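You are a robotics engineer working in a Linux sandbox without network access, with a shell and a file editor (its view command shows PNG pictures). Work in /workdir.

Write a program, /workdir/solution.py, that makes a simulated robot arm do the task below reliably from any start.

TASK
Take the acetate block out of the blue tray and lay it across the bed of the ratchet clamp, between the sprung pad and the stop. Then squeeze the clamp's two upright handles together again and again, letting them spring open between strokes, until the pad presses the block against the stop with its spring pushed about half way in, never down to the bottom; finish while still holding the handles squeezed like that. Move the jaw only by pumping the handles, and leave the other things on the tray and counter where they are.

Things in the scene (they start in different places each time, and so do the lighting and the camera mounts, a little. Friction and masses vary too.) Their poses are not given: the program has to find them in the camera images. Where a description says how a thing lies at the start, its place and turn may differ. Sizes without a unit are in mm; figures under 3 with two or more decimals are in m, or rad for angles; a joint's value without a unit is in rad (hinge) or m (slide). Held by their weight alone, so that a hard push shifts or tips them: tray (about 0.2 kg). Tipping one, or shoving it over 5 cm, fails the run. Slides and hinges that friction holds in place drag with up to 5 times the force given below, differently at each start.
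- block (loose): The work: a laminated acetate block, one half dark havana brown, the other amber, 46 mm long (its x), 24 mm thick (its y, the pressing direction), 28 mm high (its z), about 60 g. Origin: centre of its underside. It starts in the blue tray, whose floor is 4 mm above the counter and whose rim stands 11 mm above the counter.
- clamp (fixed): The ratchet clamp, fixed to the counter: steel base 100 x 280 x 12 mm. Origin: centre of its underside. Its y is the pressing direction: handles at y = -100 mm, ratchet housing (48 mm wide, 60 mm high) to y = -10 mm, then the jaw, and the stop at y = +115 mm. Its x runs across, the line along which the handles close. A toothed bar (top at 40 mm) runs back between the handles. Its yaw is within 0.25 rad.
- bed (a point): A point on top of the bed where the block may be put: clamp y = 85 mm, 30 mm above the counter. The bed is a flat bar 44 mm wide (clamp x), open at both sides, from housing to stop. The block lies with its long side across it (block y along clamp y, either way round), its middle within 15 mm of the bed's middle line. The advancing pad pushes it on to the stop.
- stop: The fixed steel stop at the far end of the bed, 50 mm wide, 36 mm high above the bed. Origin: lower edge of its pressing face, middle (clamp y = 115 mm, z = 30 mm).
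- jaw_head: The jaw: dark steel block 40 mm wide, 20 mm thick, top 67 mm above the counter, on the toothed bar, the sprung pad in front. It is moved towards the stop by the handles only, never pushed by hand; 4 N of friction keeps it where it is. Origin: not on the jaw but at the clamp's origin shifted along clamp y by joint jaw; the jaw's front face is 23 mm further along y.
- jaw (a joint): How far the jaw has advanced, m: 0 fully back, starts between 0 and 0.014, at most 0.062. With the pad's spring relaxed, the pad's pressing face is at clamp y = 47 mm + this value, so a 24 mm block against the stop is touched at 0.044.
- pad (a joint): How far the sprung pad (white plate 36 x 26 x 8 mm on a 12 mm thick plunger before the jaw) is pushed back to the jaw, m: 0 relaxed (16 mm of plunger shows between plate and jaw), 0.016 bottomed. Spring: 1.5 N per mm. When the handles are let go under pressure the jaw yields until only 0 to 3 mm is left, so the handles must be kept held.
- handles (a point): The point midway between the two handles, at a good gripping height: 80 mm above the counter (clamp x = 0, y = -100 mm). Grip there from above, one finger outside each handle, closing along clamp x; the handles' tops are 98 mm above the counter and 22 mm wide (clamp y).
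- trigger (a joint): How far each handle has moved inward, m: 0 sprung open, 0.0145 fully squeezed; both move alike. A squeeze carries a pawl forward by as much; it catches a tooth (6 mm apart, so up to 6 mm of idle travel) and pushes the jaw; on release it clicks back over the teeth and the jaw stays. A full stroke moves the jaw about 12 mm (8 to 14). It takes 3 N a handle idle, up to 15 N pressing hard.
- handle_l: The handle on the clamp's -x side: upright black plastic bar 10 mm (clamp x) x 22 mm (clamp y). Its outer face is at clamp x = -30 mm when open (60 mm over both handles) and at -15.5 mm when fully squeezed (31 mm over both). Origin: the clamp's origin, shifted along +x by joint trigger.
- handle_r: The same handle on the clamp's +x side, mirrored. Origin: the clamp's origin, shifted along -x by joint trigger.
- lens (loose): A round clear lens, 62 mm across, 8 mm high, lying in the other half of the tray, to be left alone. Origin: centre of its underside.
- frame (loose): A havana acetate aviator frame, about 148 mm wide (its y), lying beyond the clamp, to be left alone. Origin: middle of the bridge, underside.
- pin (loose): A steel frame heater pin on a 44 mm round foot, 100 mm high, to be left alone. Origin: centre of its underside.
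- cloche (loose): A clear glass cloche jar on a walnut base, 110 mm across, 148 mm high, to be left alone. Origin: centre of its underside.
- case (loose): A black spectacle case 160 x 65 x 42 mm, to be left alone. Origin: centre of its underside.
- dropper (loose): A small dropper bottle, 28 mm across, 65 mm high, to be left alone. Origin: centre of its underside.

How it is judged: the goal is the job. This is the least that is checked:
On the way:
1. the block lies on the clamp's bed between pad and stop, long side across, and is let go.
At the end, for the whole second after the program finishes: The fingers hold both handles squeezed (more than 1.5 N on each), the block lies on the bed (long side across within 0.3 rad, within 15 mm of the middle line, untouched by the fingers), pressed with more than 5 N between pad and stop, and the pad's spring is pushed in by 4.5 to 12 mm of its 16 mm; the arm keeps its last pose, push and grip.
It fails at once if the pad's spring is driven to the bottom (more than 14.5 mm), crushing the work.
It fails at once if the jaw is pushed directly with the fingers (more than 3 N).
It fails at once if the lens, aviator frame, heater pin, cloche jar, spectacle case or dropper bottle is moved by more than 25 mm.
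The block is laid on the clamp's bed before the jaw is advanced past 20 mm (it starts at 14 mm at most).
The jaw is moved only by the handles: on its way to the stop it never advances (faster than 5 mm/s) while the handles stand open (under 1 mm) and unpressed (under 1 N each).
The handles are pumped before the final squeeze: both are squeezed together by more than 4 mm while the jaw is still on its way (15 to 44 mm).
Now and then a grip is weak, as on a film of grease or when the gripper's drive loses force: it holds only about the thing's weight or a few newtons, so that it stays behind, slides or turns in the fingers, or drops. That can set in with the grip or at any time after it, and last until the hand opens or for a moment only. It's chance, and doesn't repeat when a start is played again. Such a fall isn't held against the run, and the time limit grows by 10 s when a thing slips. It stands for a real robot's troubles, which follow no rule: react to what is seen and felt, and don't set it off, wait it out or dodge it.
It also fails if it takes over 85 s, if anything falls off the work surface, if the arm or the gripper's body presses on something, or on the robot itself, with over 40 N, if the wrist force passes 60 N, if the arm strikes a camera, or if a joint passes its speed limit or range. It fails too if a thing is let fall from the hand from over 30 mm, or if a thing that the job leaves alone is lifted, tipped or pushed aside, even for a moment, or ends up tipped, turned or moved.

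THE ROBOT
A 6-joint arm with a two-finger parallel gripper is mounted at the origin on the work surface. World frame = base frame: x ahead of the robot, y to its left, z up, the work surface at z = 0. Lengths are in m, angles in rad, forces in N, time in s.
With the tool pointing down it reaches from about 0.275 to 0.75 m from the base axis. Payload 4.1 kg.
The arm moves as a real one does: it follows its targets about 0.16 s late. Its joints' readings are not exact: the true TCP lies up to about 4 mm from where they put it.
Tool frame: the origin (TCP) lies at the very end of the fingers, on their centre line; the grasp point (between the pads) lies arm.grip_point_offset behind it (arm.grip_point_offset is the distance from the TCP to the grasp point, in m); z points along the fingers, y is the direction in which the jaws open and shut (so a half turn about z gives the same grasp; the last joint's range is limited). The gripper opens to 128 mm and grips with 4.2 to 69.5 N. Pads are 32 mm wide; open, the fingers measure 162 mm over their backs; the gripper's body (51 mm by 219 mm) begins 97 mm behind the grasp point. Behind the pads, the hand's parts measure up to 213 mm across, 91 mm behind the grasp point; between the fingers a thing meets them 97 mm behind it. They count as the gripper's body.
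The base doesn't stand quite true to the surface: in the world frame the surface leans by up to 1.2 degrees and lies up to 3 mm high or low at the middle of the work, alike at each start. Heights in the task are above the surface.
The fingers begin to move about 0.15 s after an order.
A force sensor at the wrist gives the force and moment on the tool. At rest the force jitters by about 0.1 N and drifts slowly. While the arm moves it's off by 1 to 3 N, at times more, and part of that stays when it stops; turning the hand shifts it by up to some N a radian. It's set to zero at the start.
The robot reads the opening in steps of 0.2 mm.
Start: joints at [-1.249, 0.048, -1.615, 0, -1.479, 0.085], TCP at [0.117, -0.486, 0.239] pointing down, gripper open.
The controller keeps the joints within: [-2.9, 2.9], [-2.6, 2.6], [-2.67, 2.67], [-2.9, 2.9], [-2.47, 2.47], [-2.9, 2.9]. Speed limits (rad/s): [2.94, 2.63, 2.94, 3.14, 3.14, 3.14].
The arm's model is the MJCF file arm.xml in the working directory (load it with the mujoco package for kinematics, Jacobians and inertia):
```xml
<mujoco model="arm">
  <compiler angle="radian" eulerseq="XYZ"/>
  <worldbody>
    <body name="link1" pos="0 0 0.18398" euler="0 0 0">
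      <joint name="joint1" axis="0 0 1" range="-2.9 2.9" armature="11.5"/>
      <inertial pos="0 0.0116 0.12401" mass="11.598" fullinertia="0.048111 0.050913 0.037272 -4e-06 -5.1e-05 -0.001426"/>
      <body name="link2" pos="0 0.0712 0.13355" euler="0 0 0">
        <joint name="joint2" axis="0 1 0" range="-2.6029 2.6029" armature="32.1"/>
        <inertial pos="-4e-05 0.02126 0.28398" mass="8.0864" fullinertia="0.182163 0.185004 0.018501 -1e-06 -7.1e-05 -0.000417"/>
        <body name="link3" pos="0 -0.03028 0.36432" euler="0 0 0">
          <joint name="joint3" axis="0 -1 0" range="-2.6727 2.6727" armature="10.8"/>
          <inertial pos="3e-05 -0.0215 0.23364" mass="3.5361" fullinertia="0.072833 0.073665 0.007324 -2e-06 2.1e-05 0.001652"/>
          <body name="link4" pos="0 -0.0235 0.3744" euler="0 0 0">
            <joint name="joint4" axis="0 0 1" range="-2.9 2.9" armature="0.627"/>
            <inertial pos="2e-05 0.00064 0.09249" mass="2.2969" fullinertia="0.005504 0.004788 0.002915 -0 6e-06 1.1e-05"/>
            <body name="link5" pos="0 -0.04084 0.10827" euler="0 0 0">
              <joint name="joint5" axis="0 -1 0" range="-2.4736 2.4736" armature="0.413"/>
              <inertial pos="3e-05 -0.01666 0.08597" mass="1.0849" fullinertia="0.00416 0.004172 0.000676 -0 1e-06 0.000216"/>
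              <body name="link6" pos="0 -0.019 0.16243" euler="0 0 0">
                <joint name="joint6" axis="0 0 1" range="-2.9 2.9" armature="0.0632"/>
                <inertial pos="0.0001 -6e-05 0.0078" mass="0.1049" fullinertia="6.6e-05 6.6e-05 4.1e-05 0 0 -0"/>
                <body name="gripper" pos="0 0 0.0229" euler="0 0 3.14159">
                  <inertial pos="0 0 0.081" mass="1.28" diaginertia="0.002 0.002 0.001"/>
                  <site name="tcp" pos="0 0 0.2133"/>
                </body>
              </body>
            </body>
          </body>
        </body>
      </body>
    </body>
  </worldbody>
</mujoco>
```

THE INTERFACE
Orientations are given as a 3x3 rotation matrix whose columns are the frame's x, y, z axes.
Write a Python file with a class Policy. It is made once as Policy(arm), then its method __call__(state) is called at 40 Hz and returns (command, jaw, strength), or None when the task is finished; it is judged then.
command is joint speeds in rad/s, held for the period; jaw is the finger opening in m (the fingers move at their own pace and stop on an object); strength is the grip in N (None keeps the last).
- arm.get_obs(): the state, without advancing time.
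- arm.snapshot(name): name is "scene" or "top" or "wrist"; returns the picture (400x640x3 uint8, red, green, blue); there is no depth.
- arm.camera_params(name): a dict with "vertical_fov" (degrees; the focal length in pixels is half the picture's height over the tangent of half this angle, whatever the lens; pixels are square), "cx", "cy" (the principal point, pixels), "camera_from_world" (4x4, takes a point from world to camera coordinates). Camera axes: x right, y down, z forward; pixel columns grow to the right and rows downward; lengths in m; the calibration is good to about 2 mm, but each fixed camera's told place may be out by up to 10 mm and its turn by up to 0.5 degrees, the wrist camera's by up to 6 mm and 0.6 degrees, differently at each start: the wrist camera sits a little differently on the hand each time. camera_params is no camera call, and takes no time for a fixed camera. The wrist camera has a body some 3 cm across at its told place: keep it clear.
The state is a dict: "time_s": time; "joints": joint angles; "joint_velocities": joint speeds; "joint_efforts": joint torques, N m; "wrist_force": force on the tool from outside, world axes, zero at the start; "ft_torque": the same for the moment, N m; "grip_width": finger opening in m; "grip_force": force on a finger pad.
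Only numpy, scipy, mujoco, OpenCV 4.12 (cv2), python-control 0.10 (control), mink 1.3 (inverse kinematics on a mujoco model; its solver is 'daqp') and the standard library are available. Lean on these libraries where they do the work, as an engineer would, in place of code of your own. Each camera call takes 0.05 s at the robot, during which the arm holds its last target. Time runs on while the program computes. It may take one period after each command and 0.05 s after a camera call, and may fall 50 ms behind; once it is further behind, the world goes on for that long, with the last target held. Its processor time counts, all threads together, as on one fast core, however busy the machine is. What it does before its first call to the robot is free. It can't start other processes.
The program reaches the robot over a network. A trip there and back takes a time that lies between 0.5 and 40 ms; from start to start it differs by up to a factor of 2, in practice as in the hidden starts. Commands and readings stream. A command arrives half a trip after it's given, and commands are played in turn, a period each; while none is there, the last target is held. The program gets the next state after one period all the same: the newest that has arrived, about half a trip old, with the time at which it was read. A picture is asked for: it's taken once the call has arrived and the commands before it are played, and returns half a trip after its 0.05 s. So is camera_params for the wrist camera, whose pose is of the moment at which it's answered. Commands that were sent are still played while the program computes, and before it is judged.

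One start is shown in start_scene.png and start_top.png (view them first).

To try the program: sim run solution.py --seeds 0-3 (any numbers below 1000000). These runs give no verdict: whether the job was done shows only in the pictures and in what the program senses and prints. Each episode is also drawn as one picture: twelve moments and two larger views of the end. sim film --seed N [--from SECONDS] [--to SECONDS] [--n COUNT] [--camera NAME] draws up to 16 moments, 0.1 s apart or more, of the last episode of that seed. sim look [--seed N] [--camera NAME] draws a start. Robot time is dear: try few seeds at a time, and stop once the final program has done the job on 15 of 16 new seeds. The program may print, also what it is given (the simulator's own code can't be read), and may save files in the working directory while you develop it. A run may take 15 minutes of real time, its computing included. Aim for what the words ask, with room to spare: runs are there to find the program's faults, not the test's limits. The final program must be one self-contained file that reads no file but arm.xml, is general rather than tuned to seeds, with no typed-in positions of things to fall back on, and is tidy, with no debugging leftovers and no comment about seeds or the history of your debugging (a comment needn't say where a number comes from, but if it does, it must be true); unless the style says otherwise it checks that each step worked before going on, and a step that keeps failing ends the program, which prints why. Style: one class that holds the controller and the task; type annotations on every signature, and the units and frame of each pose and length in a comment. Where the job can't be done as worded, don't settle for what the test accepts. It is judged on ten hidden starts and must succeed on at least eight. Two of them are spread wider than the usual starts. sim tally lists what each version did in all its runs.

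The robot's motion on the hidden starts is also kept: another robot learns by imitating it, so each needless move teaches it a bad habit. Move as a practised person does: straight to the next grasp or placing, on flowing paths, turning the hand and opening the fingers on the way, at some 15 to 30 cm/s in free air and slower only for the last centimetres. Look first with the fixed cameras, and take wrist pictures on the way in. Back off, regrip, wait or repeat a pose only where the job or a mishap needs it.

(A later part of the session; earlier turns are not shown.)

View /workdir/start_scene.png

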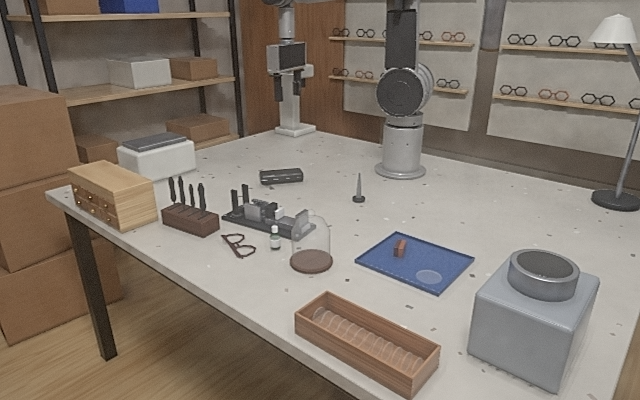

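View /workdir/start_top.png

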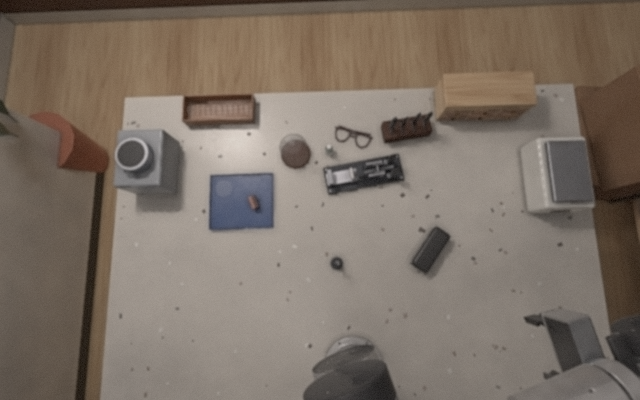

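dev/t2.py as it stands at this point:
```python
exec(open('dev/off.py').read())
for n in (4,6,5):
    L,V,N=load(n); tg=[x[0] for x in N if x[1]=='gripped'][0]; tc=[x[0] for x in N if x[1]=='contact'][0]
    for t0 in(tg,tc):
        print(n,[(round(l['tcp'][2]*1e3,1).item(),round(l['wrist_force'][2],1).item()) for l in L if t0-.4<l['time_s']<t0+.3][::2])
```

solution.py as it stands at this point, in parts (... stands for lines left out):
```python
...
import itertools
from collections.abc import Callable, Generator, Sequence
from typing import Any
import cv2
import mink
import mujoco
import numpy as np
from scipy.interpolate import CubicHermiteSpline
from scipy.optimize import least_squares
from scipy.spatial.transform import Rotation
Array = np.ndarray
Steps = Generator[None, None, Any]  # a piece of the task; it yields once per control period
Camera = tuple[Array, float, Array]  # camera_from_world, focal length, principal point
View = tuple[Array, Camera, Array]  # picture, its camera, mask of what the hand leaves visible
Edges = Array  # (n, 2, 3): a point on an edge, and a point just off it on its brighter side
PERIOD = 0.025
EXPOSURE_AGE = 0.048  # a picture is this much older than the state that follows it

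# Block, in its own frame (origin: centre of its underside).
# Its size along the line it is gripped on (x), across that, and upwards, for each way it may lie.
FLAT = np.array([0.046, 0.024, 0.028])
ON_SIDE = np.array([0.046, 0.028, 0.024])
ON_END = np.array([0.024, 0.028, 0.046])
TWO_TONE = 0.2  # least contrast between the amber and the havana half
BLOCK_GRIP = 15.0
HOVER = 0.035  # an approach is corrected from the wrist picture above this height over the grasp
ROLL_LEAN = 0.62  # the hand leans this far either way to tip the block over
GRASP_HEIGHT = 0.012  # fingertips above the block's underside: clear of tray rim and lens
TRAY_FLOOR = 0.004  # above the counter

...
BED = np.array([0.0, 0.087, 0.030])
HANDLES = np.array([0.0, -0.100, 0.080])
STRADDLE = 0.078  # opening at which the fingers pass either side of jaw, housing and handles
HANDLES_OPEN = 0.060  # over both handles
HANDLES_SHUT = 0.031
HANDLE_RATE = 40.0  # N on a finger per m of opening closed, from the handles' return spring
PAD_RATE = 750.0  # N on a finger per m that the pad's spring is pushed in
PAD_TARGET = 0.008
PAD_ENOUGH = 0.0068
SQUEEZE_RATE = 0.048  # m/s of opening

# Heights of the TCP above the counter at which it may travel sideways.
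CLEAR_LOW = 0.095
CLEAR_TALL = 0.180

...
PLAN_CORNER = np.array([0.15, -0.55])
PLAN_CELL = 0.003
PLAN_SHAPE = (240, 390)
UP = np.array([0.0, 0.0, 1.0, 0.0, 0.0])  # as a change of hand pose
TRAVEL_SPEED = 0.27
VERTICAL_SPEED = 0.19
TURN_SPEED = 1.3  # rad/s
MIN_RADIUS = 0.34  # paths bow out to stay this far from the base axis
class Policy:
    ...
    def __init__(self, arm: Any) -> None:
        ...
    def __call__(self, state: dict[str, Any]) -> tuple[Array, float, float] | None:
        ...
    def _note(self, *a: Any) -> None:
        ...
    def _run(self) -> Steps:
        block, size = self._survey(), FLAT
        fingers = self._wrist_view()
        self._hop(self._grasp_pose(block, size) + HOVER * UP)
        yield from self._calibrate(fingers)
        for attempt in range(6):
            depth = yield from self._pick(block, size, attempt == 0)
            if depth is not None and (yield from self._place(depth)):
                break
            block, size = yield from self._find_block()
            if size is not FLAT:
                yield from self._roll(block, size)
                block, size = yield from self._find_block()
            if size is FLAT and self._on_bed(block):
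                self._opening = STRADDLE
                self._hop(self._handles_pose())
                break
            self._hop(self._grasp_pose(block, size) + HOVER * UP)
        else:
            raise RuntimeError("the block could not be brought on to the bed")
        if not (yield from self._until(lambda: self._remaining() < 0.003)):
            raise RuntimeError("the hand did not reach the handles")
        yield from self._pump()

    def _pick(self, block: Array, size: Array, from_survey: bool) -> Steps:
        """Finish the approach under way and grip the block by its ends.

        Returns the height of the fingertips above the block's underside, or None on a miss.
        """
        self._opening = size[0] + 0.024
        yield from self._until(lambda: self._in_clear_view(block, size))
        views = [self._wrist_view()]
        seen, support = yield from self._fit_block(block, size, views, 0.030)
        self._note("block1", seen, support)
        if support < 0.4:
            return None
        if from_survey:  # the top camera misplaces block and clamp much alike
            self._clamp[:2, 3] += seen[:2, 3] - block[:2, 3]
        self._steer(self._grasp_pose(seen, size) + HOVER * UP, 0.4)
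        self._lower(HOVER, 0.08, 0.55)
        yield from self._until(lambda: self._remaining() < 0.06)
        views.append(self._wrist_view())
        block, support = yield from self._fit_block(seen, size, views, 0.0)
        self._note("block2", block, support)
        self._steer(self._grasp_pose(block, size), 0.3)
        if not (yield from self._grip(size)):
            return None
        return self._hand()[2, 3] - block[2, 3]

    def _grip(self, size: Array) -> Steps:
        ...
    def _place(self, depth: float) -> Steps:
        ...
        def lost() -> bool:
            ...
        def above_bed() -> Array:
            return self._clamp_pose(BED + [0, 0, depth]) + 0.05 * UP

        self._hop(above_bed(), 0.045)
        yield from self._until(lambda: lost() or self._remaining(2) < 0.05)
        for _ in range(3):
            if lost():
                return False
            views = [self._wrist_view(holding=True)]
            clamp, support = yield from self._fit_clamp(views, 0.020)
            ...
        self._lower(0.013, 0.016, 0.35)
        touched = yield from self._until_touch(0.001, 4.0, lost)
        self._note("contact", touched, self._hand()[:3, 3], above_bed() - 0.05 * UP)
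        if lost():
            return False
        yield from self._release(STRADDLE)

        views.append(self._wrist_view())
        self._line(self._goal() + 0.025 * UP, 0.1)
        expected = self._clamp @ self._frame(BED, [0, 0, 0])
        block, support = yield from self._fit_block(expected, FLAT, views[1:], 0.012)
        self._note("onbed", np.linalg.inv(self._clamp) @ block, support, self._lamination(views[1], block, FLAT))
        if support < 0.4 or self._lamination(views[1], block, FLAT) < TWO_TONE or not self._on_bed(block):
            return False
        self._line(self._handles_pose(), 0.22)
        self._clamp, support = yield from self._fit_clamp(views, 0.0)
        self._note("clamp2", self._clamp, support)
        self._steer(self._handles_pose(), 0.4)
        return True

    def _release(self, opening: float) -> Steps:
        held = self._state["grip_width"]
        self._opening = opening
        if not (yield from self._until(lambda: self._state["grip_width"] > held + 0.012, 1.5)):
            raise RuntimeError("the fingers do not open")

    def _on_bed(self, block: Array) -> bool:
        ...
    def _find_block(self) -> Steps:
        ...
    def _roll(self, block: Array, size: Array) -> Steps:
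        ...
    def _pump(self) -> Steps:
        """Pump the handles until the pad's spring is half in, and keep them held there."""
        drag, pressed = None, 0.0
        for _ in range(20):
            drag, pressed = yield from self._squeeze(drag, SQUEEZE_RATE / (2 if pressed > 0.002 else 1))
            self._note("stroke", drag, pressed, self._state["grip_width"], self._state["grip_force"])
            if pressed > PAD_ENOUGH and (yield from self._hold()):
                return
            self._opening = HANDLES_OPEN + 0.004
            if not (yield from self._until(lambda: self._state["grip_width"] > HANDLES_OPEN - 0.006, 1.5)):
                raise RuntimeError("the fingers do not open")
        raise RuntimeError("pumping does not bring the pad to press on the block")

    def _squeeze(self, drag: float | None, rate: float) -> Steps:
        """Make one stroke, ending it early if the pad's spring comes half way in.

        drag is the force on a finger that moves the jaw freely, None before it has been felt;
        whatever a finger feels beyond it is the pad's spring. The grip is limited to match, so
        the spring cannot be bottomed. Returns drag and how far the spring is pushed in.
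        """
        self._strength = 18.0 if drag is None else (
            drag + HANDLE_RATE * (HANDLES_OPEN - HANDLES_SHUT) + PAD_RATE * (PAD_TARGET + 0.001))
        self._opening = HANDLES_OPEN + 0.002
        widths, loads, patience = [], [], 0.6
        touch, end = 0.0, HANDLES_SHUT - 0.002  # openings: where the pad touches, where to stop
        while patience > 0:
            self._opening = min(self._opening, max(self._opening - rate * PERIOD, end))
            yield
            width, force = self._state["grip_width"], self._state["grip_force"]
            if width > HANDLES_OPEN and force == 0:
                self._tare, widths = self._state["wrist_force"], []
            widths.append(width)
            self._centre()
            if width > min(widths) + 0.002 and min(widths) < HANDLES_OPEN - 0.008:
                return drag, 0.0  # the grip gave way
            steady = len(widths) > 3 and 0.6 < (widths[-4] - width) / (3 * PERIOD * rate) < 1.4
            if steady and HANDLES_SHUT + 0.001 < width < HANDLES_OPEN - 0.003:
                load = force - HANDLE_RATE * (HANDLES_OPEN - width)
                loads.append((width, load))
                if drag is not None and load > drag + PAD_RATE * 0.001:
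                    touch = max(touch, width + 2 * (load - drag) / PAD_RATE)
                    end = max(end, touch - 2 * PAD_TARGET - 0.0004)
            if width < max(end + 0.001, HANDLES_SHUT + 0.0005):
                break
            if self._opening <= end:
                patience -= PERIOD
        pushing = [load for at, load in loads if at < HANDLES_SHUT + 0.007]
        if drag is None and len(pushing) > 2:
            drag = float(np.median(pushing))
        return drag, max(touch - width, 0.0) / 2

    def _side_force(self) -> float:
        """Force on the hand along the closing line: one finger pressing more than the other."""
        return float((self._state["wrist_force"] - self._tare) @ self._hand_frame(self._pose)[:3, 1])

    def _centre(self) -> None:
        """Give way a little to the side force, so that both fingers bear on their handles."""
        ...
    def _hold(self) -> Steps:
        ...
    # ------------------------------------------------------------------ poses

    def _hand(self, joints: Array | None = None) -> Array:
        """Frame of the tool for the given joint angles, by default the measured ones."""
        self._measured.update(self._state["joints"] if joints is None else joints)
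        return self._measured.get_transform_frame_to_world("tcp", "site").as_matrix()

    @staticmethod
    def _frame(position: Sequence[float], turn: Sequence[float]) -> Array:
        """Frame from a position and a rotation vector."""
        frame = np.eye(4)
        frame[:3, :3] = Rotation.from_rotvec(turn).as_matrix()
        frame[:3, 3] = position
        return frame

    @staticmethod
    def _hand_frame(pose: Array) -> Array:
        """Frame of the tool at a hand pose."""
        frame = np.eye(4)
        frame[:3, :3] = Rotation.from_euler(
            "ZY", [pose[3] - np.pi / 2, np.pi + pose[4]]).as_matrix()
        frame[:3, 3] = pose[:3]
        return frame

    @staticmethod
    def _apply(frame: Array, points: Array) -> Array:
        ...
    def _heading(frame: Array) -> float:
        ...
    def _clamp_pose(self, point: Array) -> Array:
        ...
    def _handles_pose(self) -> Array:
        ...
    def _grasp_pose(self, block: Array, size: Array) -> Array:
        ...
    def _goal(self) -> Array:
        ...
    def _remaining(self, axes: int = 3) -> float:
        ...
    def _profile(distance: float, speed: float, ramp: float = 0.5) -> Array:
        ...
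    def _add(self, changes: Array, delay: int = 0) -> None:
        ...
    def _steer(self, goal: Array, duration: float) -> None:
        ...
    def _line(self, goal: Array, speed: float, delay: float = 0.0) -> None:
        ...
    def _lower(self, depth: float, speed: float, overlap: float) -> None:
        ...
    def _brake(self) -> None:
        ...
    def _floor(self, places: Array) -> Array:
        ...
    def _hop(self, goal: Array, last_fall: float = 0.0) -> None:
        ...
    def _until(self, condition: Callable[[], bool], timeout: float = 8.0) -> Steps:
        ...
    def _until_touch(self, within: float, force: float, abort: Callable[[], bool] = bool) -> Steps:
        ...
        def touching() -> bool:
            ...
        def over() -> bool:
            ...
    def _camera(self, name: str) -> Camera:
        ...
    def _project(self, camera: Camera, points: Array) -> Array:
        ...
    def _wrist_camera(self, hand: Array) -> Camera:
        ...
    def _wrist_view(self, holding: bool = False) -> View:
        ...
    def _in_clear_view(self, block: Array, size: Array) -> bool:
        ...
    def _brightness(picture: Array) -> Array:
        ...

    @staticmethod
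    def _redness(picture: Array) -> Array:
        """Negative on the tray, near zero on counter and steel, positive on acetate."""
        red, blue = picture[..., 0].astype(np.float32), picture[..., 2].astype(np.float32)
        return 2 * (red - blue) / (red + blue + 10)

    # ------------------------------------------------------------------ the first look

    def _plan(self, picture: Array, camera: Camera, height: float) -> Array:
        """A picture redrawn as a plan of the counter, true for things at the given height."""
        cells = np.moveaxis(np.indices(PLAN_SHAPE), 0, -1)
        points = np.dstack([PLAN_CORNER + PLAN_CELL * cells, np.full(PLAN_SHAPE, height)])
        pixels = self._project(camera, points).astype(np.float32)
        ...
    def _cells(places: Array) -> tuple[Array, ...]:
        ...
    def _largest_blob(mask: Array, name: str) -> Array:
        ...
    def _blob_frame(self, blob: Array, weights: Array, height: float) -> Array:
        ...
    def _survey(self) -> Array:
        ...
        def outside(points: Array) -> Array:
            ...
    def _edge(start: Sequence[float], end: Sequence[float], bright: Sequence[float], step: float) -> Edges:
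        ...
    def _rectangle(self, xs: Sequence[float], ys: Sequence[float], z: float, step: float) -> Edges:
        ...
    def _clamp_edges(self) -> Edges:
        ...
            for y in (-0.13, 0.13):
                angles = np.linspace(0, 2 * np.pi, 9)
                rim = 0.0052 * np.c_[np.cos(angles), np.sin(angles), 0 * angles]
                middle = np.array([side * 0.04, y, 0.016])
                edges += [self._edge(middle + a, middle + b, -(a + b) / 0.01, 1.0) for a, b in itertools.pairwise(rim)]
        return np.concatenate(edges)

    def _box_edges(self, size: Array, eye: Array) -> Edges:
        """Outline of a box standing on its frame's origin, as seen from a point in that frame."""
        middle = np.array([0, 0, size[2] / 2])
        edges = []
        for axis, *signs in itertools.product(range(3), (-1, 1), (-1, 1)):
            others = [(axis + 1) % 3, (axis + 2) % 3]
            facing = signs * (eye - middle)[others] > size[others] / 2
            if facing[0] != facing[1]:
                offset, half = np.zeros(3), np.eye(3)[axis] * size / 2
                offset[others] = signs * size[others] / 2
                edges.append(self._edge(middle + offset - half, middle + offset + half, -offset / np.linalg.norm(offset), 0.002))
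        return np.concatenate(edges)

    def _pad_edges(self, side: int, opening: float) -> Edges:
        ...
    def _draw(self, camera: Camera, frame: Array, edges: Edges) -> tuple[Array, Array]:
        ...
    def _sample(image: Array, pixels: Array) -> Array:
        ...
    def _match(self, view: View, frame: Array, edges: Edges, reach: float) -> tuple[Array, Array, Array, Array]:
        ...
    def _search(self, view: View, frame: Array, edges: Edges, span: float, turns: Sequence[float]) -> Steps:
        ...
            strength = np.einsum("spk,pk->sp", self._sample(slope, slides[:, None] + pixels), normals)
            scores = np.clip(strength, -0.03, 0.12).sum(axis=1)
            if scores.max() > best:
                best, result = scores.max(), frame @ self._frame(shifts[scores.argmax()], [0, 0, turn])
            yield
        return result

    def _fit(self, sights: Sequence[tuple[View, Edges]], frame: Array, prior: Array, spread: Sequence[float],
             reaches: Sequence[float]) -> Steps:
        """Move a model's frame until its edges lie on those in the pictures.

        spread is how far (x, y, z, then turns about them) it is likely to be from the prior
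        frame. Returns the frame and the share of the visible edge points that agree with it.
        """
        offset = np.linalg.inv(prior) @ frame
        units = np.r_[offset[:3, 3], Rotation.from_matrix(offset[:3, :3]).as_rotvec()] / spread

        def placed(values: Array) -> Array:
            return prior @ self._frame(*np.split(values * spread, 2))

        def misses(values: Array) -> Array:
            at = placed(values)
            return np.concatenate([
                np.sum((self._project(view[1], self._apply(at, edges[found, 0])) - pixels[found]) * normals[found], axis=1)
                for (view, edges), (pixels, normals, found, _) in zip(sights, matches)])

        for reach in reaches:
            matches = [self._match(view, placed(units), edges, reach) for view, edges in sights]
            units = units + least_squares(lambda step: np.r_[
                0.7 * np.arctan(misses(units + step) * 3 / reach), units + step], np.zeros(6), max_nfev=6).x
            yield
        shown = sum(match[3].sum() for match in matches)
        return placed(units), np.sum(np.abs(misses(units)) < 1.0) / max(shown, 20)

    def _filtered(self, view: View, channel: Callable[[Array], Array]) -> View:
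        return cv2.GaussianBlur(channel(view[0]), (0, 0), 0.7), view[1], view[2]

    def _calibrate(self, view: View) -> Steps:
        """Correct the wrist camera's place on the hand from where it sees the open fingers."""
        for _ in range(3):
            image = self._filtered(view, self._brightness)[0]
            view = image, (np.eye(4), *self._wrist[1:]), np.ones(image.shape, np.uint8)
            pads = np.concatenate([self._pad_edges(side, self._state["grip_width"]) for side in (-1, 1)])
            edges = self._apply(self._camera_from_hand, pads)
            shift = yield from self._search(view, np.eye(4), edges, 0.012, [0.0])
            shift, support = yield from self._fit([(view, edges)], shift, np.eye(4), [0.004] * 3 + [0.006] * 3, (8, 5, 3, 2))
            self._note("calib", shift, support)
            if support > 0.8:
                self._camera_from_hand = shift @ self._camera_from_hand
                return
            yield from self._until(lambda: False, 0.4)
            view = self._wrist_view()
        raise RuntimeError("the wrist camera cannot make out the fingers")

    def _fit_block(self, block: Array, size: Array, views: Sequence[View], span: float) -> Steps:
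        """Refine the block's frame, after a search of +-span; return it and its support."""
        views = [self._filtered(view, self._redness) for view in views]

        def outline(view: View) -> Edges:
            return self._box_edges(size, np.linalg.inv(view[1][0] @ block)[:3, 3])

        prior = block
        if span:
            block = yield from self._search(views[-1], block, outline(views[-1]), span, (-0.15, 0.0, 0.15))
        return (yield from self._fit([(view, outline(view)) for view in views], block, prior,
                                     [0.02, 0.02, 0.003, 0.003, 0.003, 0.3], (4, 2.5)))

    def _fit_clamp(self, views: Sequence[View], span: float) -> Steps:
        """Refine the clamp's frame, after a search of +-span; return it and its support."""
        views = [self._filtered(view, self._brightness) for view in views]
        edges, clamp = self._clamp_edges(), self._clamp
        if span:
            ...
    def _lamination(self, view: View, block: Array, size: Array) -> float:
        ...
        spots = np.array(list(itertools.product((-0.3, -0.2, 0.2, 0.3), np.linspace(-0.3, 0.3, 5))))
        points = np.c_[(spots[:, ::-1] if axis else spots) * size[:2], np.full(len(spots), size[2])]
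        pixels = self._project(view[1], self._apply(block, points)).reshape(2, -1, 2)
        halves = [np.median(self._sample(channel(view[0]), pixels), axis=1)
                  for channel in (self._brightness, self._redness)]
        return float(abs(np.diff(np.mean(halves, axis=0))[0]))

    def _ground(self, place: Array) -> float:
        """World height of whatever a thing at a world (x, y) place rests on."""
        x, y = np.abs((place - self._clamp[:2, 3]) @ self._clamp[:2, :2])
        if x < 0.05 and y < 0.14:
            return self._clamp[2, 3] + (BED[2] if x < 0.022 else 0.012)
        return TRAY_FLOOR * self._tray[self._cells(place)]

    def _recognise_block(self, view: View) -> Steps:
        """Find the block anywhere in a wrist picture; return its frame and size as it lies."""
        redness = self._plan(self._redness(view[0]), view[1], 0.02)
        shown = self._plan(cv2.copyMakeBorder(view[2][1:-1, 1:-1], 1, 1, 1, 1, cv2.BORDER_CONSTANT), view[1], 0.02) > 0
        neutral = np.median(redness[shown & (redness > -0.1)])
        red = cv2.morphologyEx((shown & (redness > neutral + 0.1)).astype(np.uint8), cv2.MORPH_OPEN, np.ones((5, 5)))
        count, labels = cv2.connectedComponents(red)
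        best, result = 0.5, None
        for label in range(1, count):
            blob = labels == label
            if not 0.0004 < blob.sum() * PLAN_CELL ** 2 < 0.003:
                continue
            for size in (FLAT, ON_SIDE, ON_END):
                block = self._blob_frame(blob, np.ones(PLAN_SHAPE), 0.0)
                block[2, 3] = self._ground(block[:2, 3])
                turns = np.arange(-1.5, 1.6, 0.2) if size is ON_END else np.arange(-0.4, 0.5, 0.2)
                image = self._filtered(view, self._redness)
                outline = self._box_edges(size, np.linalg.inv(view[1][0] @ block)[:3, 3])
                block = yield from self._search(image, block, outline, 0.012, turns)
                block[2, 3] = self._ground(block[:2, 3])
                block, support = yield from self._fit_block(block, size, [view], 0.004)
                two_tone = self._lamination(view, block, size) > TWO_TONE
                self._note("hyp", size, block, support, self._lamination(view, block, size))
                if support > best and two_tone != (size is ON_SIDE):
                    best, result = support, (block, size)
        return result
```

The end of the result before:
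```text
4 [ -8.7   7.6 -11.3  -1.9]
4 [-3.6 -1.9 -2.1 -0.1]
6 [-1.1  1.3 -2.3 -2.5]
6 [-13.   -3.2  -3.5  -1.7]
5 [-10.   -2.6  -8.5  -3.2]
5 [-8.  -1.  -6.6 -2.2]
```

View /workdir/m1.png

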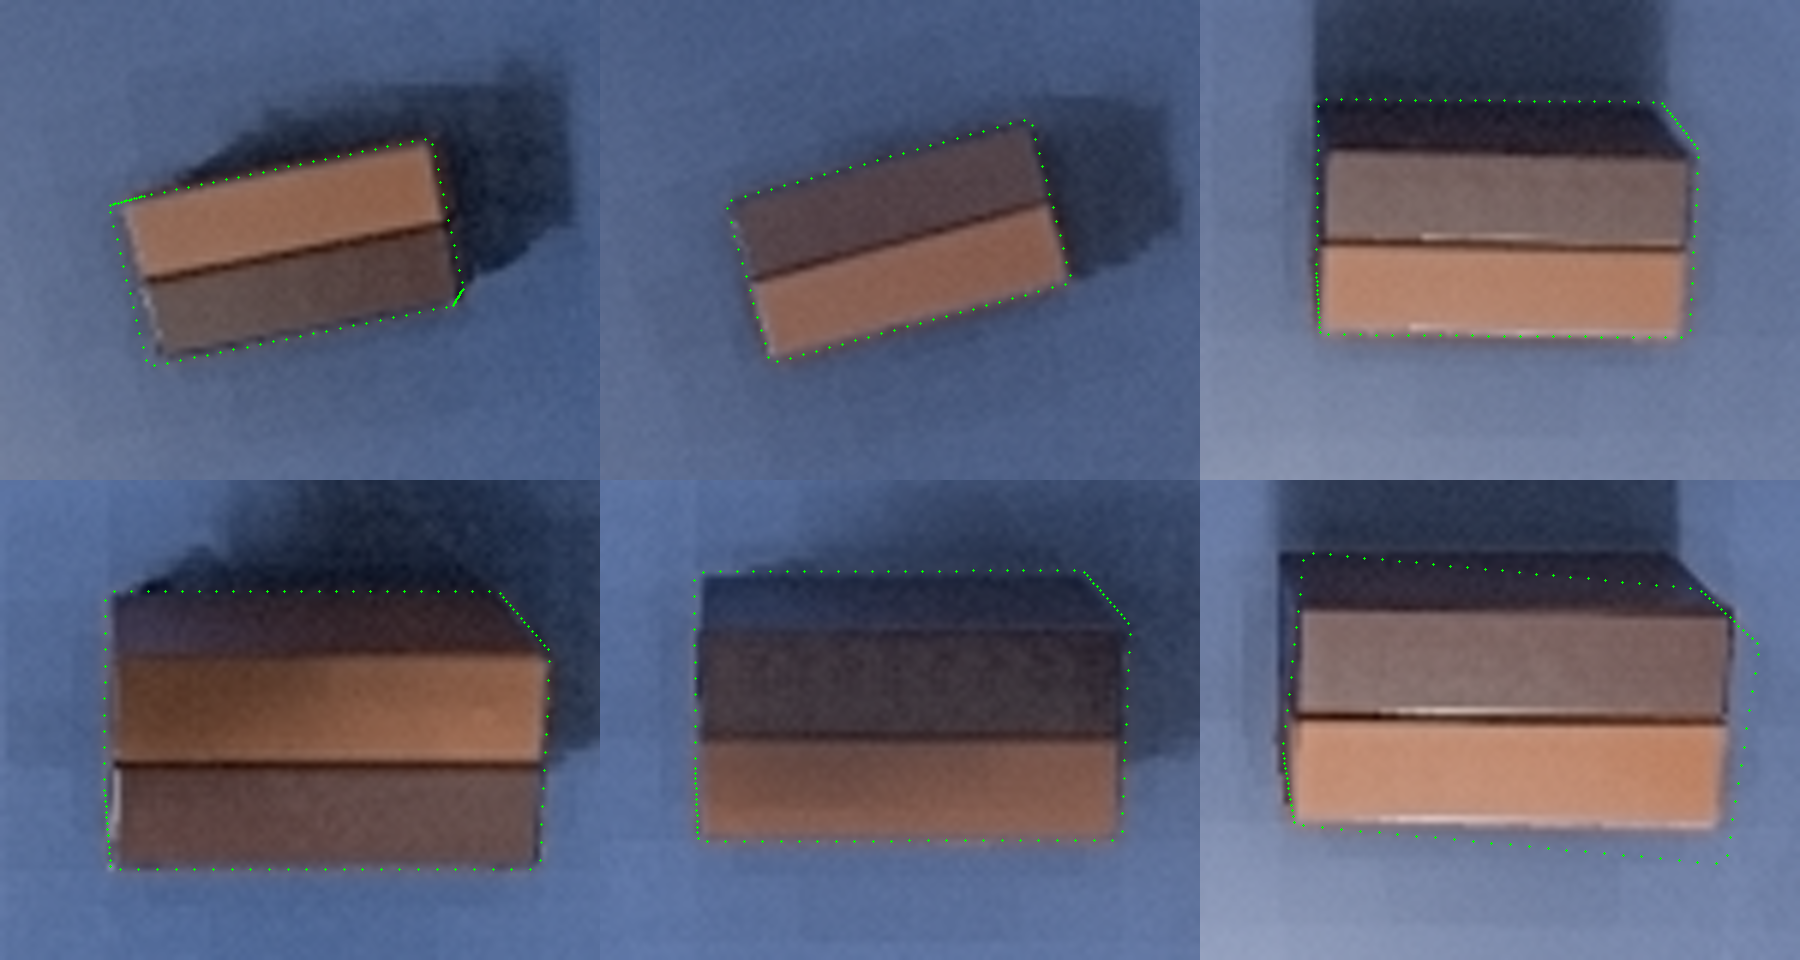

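```bash
cd /workdir; cat > dev/t5.py <<'E'
exec(open('dev/off.py').read())
for n in map(int,sys.argv[1:]):
    L,V,N=load(n); ts=[x[0] for x in N if x[1]=='stroke']
    for a,b in list(zip(ts,ts[1:-1]+[99]))[-3:]:
        print(n,' '.join(f"{l['grip_width']*1e3:.1f}:{l['grip_force']-40*(.06-l['grip_width']):.2f}" for l in L if a+.5<l['time_s']<b+.05 and l['grip_width']<.047))
E
python dev/t5.py 4 6 5
```

```text
4 46.3:2.36 44.8:2.40 43.7:5.52 42.7:9.14 41.5:8.73 40.4:8.60 39.2:8.71 38.0:8.71 36.6:8.71 35.4:8.71 34.2:8.71 33.0:8.71 31.9:8.71 30.9:9.26 30.7:15.39
4 46.3:2.35 44.8:2.39 43.7:5.58 42.7:9.16 41.5:8.75 40.4:8.61 39.2:8.71 38.0:8.72 36.6:8.72 35.4:8.72 34.2:8.71 33.0:8.79 31.9:9.24 30.9:9.67 30.7:15.42
4 46.3:2.42 44.8:2.72 43.7:6.57 42.7:10.16 41.5:10.05 40.4:10.41 39.2:10.82 38.0:11.23 36.8:11.63 35.6:12.03 34.5:12.43 33.3:12.83 32.1:13.14 31.4:13.27 30.9:13.30 30.7:14.92 30.7:15.37 30.7:15.38 30.7:15.38 30.7:15.38 30.7:14.96 30.7:14.61 30.7:14.46 30.7:14.39 30.7:14.36 30.7:14.34
6 46.3:2.40 44.8:2.40 43.7:6.06 42.7:9.17 41.5:8.79 40.4:8.69 39.2:8.67 38.0:8.69 36.6:8.71 35.4:8.70 34.2:8.70 33.0:8.69 31.9:8.69 30.9:9.11 30.7:15.34
6 46.3:2.38 44.8:2.39 43.7:6.03 42.7:9.17 41.5:8.80 40.4:8.70 39.2:8.74 38.0:8.66 36.6:8.69 35.4:8.71 34.2:8.70 33.0:8.73 31.9:9.20 30.9:9.70 30.7:15.35
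6 46.3:2.42 44.8:2.78 43.7:6.79 42.7:10.17 41.5:10.08 40.4:10.42 39.2:10.82 38.0:11.22 36.8:11.62 35.6:12.02 34.5:12.42 33.3:12.82 32.1:13.12 31.4:13.25 30.9:13.28 30.7:14.06 30.7:15.30 30.7:15.30 30.7:15.30 30.7:15.30 30.7:14.93 30.7:14.72 30.7:14.61 30.7:14.56 30.7:14.52 30.7:14.49
5 46.3:2.50 44.8:2.65 43.7:5.65 42.7:9.22 41.5:8.79 40.4:8.61 39.2:8.72 38.0:8.72 36.6:8.70 35.4:8.71 34.2:8.70 33.0:8.70 31.9:8.70 30.9:9.44 30.7:15.37
5 46.3:2.36 44.8:2.41 43.7:5.51 42.7:9.20 41.5:8.76 40.4:8.66 39.2:8.71 38.0:8.70 36.6:8.70 35.4:8.70 34.2:8.70 33.0:8.71 31.9:9.18 30.9:9.67 30.7:15.37
5 46.3:2.43 44.8:2.71 43.7:6.65 42.7:10.16 41.5:10.05 40.4:10.38 39.2:10.79 38.0:11.19 36.8:11.59 35.6:11.99 34.5:12.39 33.3:12.79 32.1:13.10 31.4:13.23 30.9:13.27 30.7:14.26 30.7:15.34 30.7:15.33 30.7:15.33 30.7:15.33 30.7:14.73 30.7:14.34 30.7:14.17 30.7:14.09 30.7:14.04 30.7:14.03
```

```bash
cd /workdir; cat > dev/ed.py <<'E'
s=open('solution.py').read()
def rep(a,b):
    global s
    assert s.count(a)==1,(s.count(a),a)
    s=s.replace(a,b)
def between(a,b,new):
    global s
    i=s.index(a); j=s.index(b,i) if b else len(s); s=s[:i]+new+s[j:]
def save(): open('solution.py','w').write(s)
E
cat > dev/edit2.py <<'E'
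exec(open('dev/ed.py').read())
rep('''        views = [self._wrist_view()]
        seen, support = yield from self._fit_block(block, size, views, 0.030)''','''        seen, support = yield from self._fit_block(block, size, self._wrist_view(), 0.030, 0.006)''')
rep('''        views.append(self._wrist_view())
        block, support = yield from self._fit_block(seen, size, views, 0.0)
        self._note("block2", block, support)
''','''        block, support = yield from self._fit_block(seen, size, self._wrist_view(), 0.004, 0.005)
        self._note("block2", block, support)
        if support < 0.4:
            block = seen
''')
rep("views = [self._wrist_view(holding=True)]\n            clamp, support = yield from self._fit_clamp(views, 0.020)","clamp, support = yield from self._fit_clamp(self._wrist_view(holding=True), 0.020)")
between("        views.append(self._wrist_view())\n        self._line","    def _release",'''        view = self._wrist_view()
        self._line(self._goal() + 0.025 * UP, 0.1)
        block, support = yield from self._fit_block(self._clamp @ self._frame(BED, [0, 0, 0]), FLAT, view, 0.012, 0.002)
        self._note("onbed", np.linalg.inv(self._clamp) @ block, support, self._lamination(view, block, FLAT))
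        if support < 0.4 or self._lamination(view, block, FLAT) < TWO_TONE or not self._on_bed(block):
            return False
        self._line(self._handles_pose(), 0.22)
        return True

    def _reach_handles(self) -> Steps:
        """Finish the move under way to the handles, centring on them from a last picture."""
        yield from self._until(lambda: self._remaining() < 0.045)
        clamp, support = yield from self._fit_clamp(self._wrist_view(), 0.006)
        self._note("clamp2", clamp, support)
        if support > 0.5:
            self._clamp = clamp
            self._steer(self._handles_pose(), 0.25)
        if not (yield from self._until(lambda: self._remaining() < 0.003, 2.0)):
            raise RuntimeError("the hand did not reach the handles")

''')
rep('''        if not (yield from self._until(lambda: self._remaining() < 0.003)):
            raise RuntimeError("the hand did not reach the handles")
        yield from self._pump()''','''        yield from self._reach_handles()
        yield from self._pump()''')
rep('''            drag, pressed = yield from self._squeeze(drag, SQUEEZE_RATE / (2 if pressed > 0.002 else 1))
''','''            before = pressed
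            drag, pressed = yield from self._squeeze(drag, before > 0.003)
''')
rep("            if pressed > PAD_ENOUGH and (yield from self._hold()):",'''            no_gain = min(pressed, before) > PAD_LEAST  # the jaw yields as much as a stroke adds
            if (pressed > PAD_TARGET - 0.001 or no_gain) and (yield from self._hold()):''')
rep("PAD_ENOUGH = 0.0068","PAD_LEAST = 0.006\nPAD_GAIN = 0.45  # the pad's spring is pushed in by this share of the opening closed")
rep("drag: float | None, rate: float","drag: float | None, gently: bool")
between("        widths, loads, patience","    def _side_force",'''        rate = SQUEEZE_RATE / (2 if gently else 1)
        widths, loads, patience = [], [], 0.6
        touch, end = 0.0, HANDLES_SHUT - 0.002  # openings: where the pad touches, where to stop
        while patience > 0:
            self._opening = min(self._opening, max(self._opening - rate * PERIOD, end))
            yield
            width, force = self._state["grip_width"], self._state["grip_force"]
            if width > HANDLES_OPEN and force == 0:
                self._tare = self._state["wrist_force"]
            widths = [width] if width > HANDLES_OPEN - 0.003 else [*widths, width]
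            self._centre()
            if width > min(widths) + 0.002 and min(widths) < HANDLES_OPEN - 0.008:
                return drag, 0.0  # the grip gave way
            steady = len(widths) > 3 and 0.6 < (widths[-4] - width) / (3 * PERIOD * rate) < 1.4
            if steady and width > HANDLES_SHUT + 0.0005:
                load = force - HANDLE_RATE * (HANDLES_OPEN - width)
                loads.append((width, load))
                if drag is not None:
                    touch = width + (load - drag) / PAD_RATE / PAD_GAIN
                    end = max(touch - PAD_TARGET / PAD_GAIN, HANDLES_SHUT - 0.002)
            if width < max(end + 0.001, HANDLES_SHUT + 0.0005):
                break
            if self._opening <= end:
                patience -= PERIOD
        pushing = [load for at, load in loads if at < HANDLES_SHUT + 0.007]
        if drag is None and len(pushing) > 2:
            drag = float(np.median(pushing))
        return drag, max(touch - width, 0.0) * PAD_GAIN

''')
between("    def _fit(self","    def _filtered",'''    def _fit(self, view: View, edges: Edges, frame: Array, prior: Array, spread: Sequence[float],
             reaches: Sequence[float]) -> Steps:
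        """Move a model's frame until its edges lie on those in the picture.

        spread is how far (x, y, z, then turns about them) it is likely to be from the prior
        frame. Returns the frame and its support: the share of visible edge points that agree.
        """
        offset = np.linalg.inv(prior) @ frame
        units = np.r_[offset[:3, 3], Rotation.from_matrix(offset[:3, :3]).as_rotvec()] / spread

        def placed(values: Array) -> Array:
            return prior @ self._frame(*np.split(values * spread, 2))

        def misses(values: Array) -> Array:
            drawn = self._project(view[1], self._apply(placed(values), edges[:, 0]))
            return np.sum((drawn - pixels) * normals, axis=1)[found]

        def costs(step: Array) -> Array:
            return np.r_[np.arctan(misses(units + step) * 2 / reach), units + step]

        for reach in reaches:
            pixels, normals, found, shown = self._match(view, placed(units), edges, reach)
            units = units + least_squares(costs, np.zeros(6), max_nfev=8).x
            yield
        return placed(units), np.sum(np.abs(misses(units)) < 1.0) / max(shown.sum(), 20)

''')
rep("self._fit([(view, edges)], shift,","self._fit(view, edges, shift,")
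between("    def _fit_block","    def _ground",'''    def _fit_block(self, block: Array, size: Array, view: View, span: float, height_doubt: float,
                   turns: Sequence[float] = (-0.15, 0.0, 0.15)) -> Steps:
        """Find the block within +-span of where it is expected; return its frame and support."""
        outline = self._box_edges(size, np.linalg.inv(view[1][0] @ block)[:3, 3], 0.003)
        found = yield from self._search(self._filtered(view, self._redness), block, outline, span, turns)
        # The ends of the top face are the sharpest edges: their spacing tells the distance.
        x, y, z = size * [0.495, 0.45, 1]
        edges = np.concatenate([self._edge([end, -y, z], [end, y, z], [-np.sign(end), 0, 0], 0.001) for end in (-x, x)]
                               + [self._box_edges(size, np.linalg.inv(view[1][0] @ found)[:3, 3], 0.005)])
        return (yield from self._fit(self._filtered(view, self._red_excess), edges, found, found,
                                     [0.02, 0.02, height_doubt, 0.003, 0.003, 0.2], (4, 2.5)))

    def _fit_clamp(self, view: View, span: float) -> Steps:
        """Find the clamp within +-span of where it is expected; return its frame and support."""
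        view, edges = self._filtered(view, self._brightness), self._clamp_edges()
        found = yield from self._search(view, self._clamp, edges, span, np.array([-2, 0, 2]) * span)
        return (yield from self._fit(view, edges, found, found, [0.02, 0.02, 0.006, 0.008, 0.008, 0.05], (4, 2.5, 1.5)))

    def _lamination(self, view: View, block: Array, size: Array) -> float:
        """Contrast between the two halves of the block's top, split along its 24 mm side."""
        axis = int(np.argmin(size[:2]))
        spots = np.array(list(itertools.product((-0.3, -0.2, 0.2, 0.3), np.linspace(-0.3, 0.3, 5))))
        points = np.c_[(spots[:, ::-1] if axis else spots) * size[:2], np.full(len(spots), size[2])]
        pixels = self._project(view[1], self._apply(block, points)).reshape(2, -1, 2)
        return float(np.ptp(np.median(self._redness(self._sample(view[0], pixels)), axis=1)))

''')
rep("def _box_edges(self, size: Array, eye: Array)","def _box_edges(self, size: Array, eye: Array, step: float)")
rep("np.linalg.norm(offset), 0.002)","np.linalg.norm(offset), step)")
between("                image = self._filtered(view, self._redness)\n                outline","                two_tone",'''                block, support = yield from self._fit_block(block, size, view, 0.012, 0.004, turns)
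''')
rep('''    # ------------------------------------------------------------------ the first look''','''    @staticmethod
    def _red_excess(picture: Array) -> Array:
        """Like the redness, but linear in the light, so that its edges are not displaced."""
        return (picture[..., 0].astype(np.float32) - picture[..., 2]) / 60

    # ------------------------------------------------------------------ the first look''')
rep("TWO_TONE = 0.2 ","TWO_TONE = 0.15 ")
save()
E
python dev/edit2.py
cat >> dev/logger.py <<'E'
    def _pump(s):
        s.n0=len(s.views); yield from super()._pump()
        s._wrist_view(); s._note('final',s._clamp,s._state['grip_width'],s._state['grip_force'])
E
cat > dev/bar.py <<'E'
exec(open('dev/off.py').read())
# jaw position from the end of the toothed bar in the final picture
def barend(v,T,lo,hi):
    ys=np.arange(lo,hi,.0002); pts=np.stack(np.meshgrid([-.002,-.001,0,.001],ys,[.037],indexing='ij'),-1)[:,:,0]
    pr=P._sample(cv2.GaussianBlur(P._brightness(v[0]),(0,0),.6),P._project(v[1],P._apply(T,pts))).mean(0)
    return ys[np.argmax(pr[4:]-pr[:-4])+2]
def padface(v,T):
    ys=np.arange(.044,.064,.0002); pts=np.stack(np.meshgrid(np.linspace(-.012,.012,9),ys,[.06],indexing='ij'),-1)[:,:,0]
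    pr=P._sample(cv2.GaussianBlur(P._brightness(v[0]),(0,0),.6),P._project(v[1],P._apply(T,pts))).mean(0)
    return ys[np.argmax(pr[:-4]-pr[4:])+2]
ims=[]
for n in map(int,sys.argv[1:]):
    L,V,N=load(n); g=lambda k:[x[2][0] for x in N if x[1]==k][-1]
    if not any(x[1]=='final' for x in N): print(n,'no final'); continue
    P._clamp=g('clamp1'); T1,_=run(P._fit_clamp(V[-3][1],.004)); j0=padface(V[-3][1],T1)-.047
    P._clamp=T=g('final'); T3,_=run(P._fit_clamp(V[-1][1],.004))
    b0=barend(V[-2][1],T,-.12,-.092); b1=barend(V[-1][1],T3,-.075,-.048)
    print(n,f'jaw0 {j0*1e3:.1f} bar0 {b0*1e3:.1f} const {(b0-j0)*1e3:.1f} bar1 {b1*1e3:.1f} pad {(j0+b1-b0)*1e3-44:.1f}')
    ims.append(ov(V[-1][1],T3,P._edge([-.006,b1,.037],[.006,b1,.037],[0,1,0],.003),(300,200,130,130),3))
ims+=[ims[0]*0]*(-len(ims)%4); cv2.imwrite('m1.png',np.vstack([np.hstack(ims[i:i+4]) for i in range(0,len(ims),4)]))
E
cat solution.py dev/logger.py > dev/run.py; sim run dev/run.py --seeds 3-6
```

```text
seed 3: ran (18.12 s)
  peaks (forces smoothed over 0.04 s; joint_speed as a share of its limit): {'wrist_N': 20.96, 'joint_speed': 0.28}
  printed:
    0.26 calib [-0.1  1.3 -2.9 -3.3 -2.8 -2.9] 1.0
    4.17 block1 [ 553.1  334.8   -1.9    0.1    0.1 1080.1] 0.9706
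    4.58 block2 [ 552.8  333.7    0.7    0.4    0.3 1069.4] 0.9643
    5.48 gripped True 0.046 15.0074
    7.58 clamp1 [420.9 -34.4  -3.9  -7.2 -14.2  36.3] 0.9386
    8.80 contact True [0.418  0.053  0.0392] [ 0.4171  0.0528  0.0377 -3.1053  0.    ]
    9.27 onbed [ 1.2 87.6 30.5  0.5  1.1  6.1] 0.9524 0.349
    10.53 clamp2 [421.7 -32.   -3.  -13.3 -18.1  47.4] 0.9735
    11.47 stroke 5.8705 0.0 0.0309 11.0144
    12.65 stroke 5.8705 0.0004 0.0309 10.425
    13.82 stroke 5.8705 0.0004 0.0309 10.1522
    15.00 stroke 5.8705 0.0068 0.0309 12.05
    16.45 stroke 5.8705 0.0076 0.0404 12.3436
    16.75 hold 0.0404 0.0399 12.4575 1.2629
    16.82 final [421.7 -32.   -3.  -13.3 -18.1  47.4] 0.0399 12.4585
    data/r8_9170.pkl
seed 4: ran (16.42 s, 0.07 s of it while the program computed)
  peaks (forces smoothed over 0.04 s; joint_speed as a share of its limit): {'wrist_N': 21.72, 'joint_speed': 0.27}
  printed:
    0.33 calib [-0.6 -1.2  3.7 -1.8 -0.9 -6.2] 0.9659
    3.73 block1 [  490.5   213.8     2.2    -0.1     0.1 -2790.4] 0.8
    4.27 block2 [  490.    215.1    -0.3    -0.3     0.1 -2787.5] 0.7381
    5.07 gripped True 0.046 15.0098
    7.17 clamp1 [ 644.3 -195.9    2.7   -7.7  -10.1 -201.3] 0.8256
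    8.50 contact True [ 0.6618 -0.1105  0.0444] [ 0.6613 -0.1103  0.0446 -3.3428  0.    ]
    8.96 onbed [ 0.6 81.1 29.7 -0.1  0.9  7.6] 0.7738 0.2246
    10.22 clamp2 [ 642.  -195.5    2.7   -9.1  -15.7 -202. ] 0.972
    11.27 stroke 6.283 0.0 0.0309 11.2482
    12.44 stroke 6.283 0.0004 0.0309 11.2879
    13.62 stroke 6.283 0.0015 0.0309 10.7837
    14.77 stroke 6.283 0.0076 0.0401 12.683
    15.07 hold 0.0401 0.0396 12.8086 -1.6205
    15.12 final [ 642.  -195.5    2.7   -9.1  -15.7 -202. ] 0.0396 12.8026
    data/r7_9169.pkl
seed 5: ran (20.29 s, 0.07 s of it while the program computed)
  peaks (forces smoothed over 0.04 s; joint_speed as a share of its limit): {'wrist_N': 25.58, 'joint_speed': 0.34}
  printed:
    0.33 calib [ 1.4 -3.6  0.8 -1.4 -1.5  3.7] 0.9886
    3.28 block1 [ 424.6  198.6    0.3    0.4   -0.1 2588.7] 0.8214
    4.12 block2 [ 425.9  200.3   -2.8    1.    -0.5 2593.1] 0.881
    4.95 gripped True 0.046 15.0129
    7.14 clamp1 [ 468.6 -172.    -1.   -15.1  -13.4  -29.6] 0.9528
    8.52 contact True [ 0.4712 -0.0845  0.0396] [ 0.4706 -0.0844  0.0404 -3.1711  0.    ]
    8.98 onbed [ 1.2 86.4 31.9 -0.1  1.   8.7] 0.6296 0.207
    10.25 clamp2 [ 465.8 -171.    -1.5  -19.1  -12.4  -30.9] 0.9802
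    11.28 stroke 8.745 0.0 0.0309 10.4436
    12.45 stroke 8.745 0.0004 0.0309 10.452
    13.62 stroke 8.745 0.0003 0.0309 9.94
    14.80 stroke 8.745 0.0003 0.0309 9.9478
    15.97 stroke 8.745 0.001 0.0309 10.6388
    17.15 stroke 8.745 0.0065 0.0309 14.6392
    18.62 stroke 8.745 0.0077 0.0394 15.3316
    18.93 hold 0.0394 0.0387 13.7445 0.0589
    18.99 final [ 465.8 -171.    -1.5  -19.1  -12.4  -30.9] 0.0387 13.6878
    data/r10_9173.pkl
seed 6: ran (19.61 s, 0.07 s of it while the program computed)
  peaks (forces smoothed over 0.04 s; joint_speed as a share of its limit): {'wrist_N': 24.49, 'joint_speed': 0.28}
  printed:
    0.33 calib [ 1.3  2.2 -4.5 -3.3 -1.6 -3.6] 0.8864
    4.44 block1 [575.  384.8  -1.9   0.   -0.  938.7] 0.9265
    4.76 block2 [574.9 383.7  -0.3   0.   -0.1 936.5] 0.9524
    5.76 gripped True 0.046 15.0027
    7.80 clamp1 [490.6 -40.6  -2.5  -4.9  -4.9 -62.1] 0.7527
    9.10 contact True [0.4966 0.0465 0.0397] [ 0.4958  0.0465  0.0394 -3.2037  0.    ]
    9.57 onbed [ 0.7 87.6 30.   0.3  0.7  5.2] 0.9277 0.3475
    10.82 clamp2 [490.1 -38.2  -1.5 -11.4 -14.4 -54. ] 0.8696
    11.78 stroke 8.7518 0.0 0.0309 10.8864
    12.95 stroke 8.7518 0.0004 0.0309 10.5823
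    14.12 stroke 8.7518 0.0003 0.0309 10.1527
    15.30 stroke 8.7518 0.001 0.0309 10.7442
    16.48 stroke 8.7518 0.0065 0.0309 14.635
    17.95 stroke 8.7518 0.0077 0.0394 15.369
    18.25 hold 0.0394 0.0387 13.9838 1.1812
    18.31 final [490.1 -38.2  -1.5 -11.4 -14.4 -54. ] 0.0387 13.9435
    data/r9_9172.pkl
seed 3 drawn, picture: /workdir/pics/film_10_3.png
seed 4 drawn, picture: /workdir/pics/film_10_4.png
seed 5 drawn, picture: /workdir/pics/film_10_5.png
seed 6 drawn, picture: /workdir/pics/film_10_6.png
4 run
```

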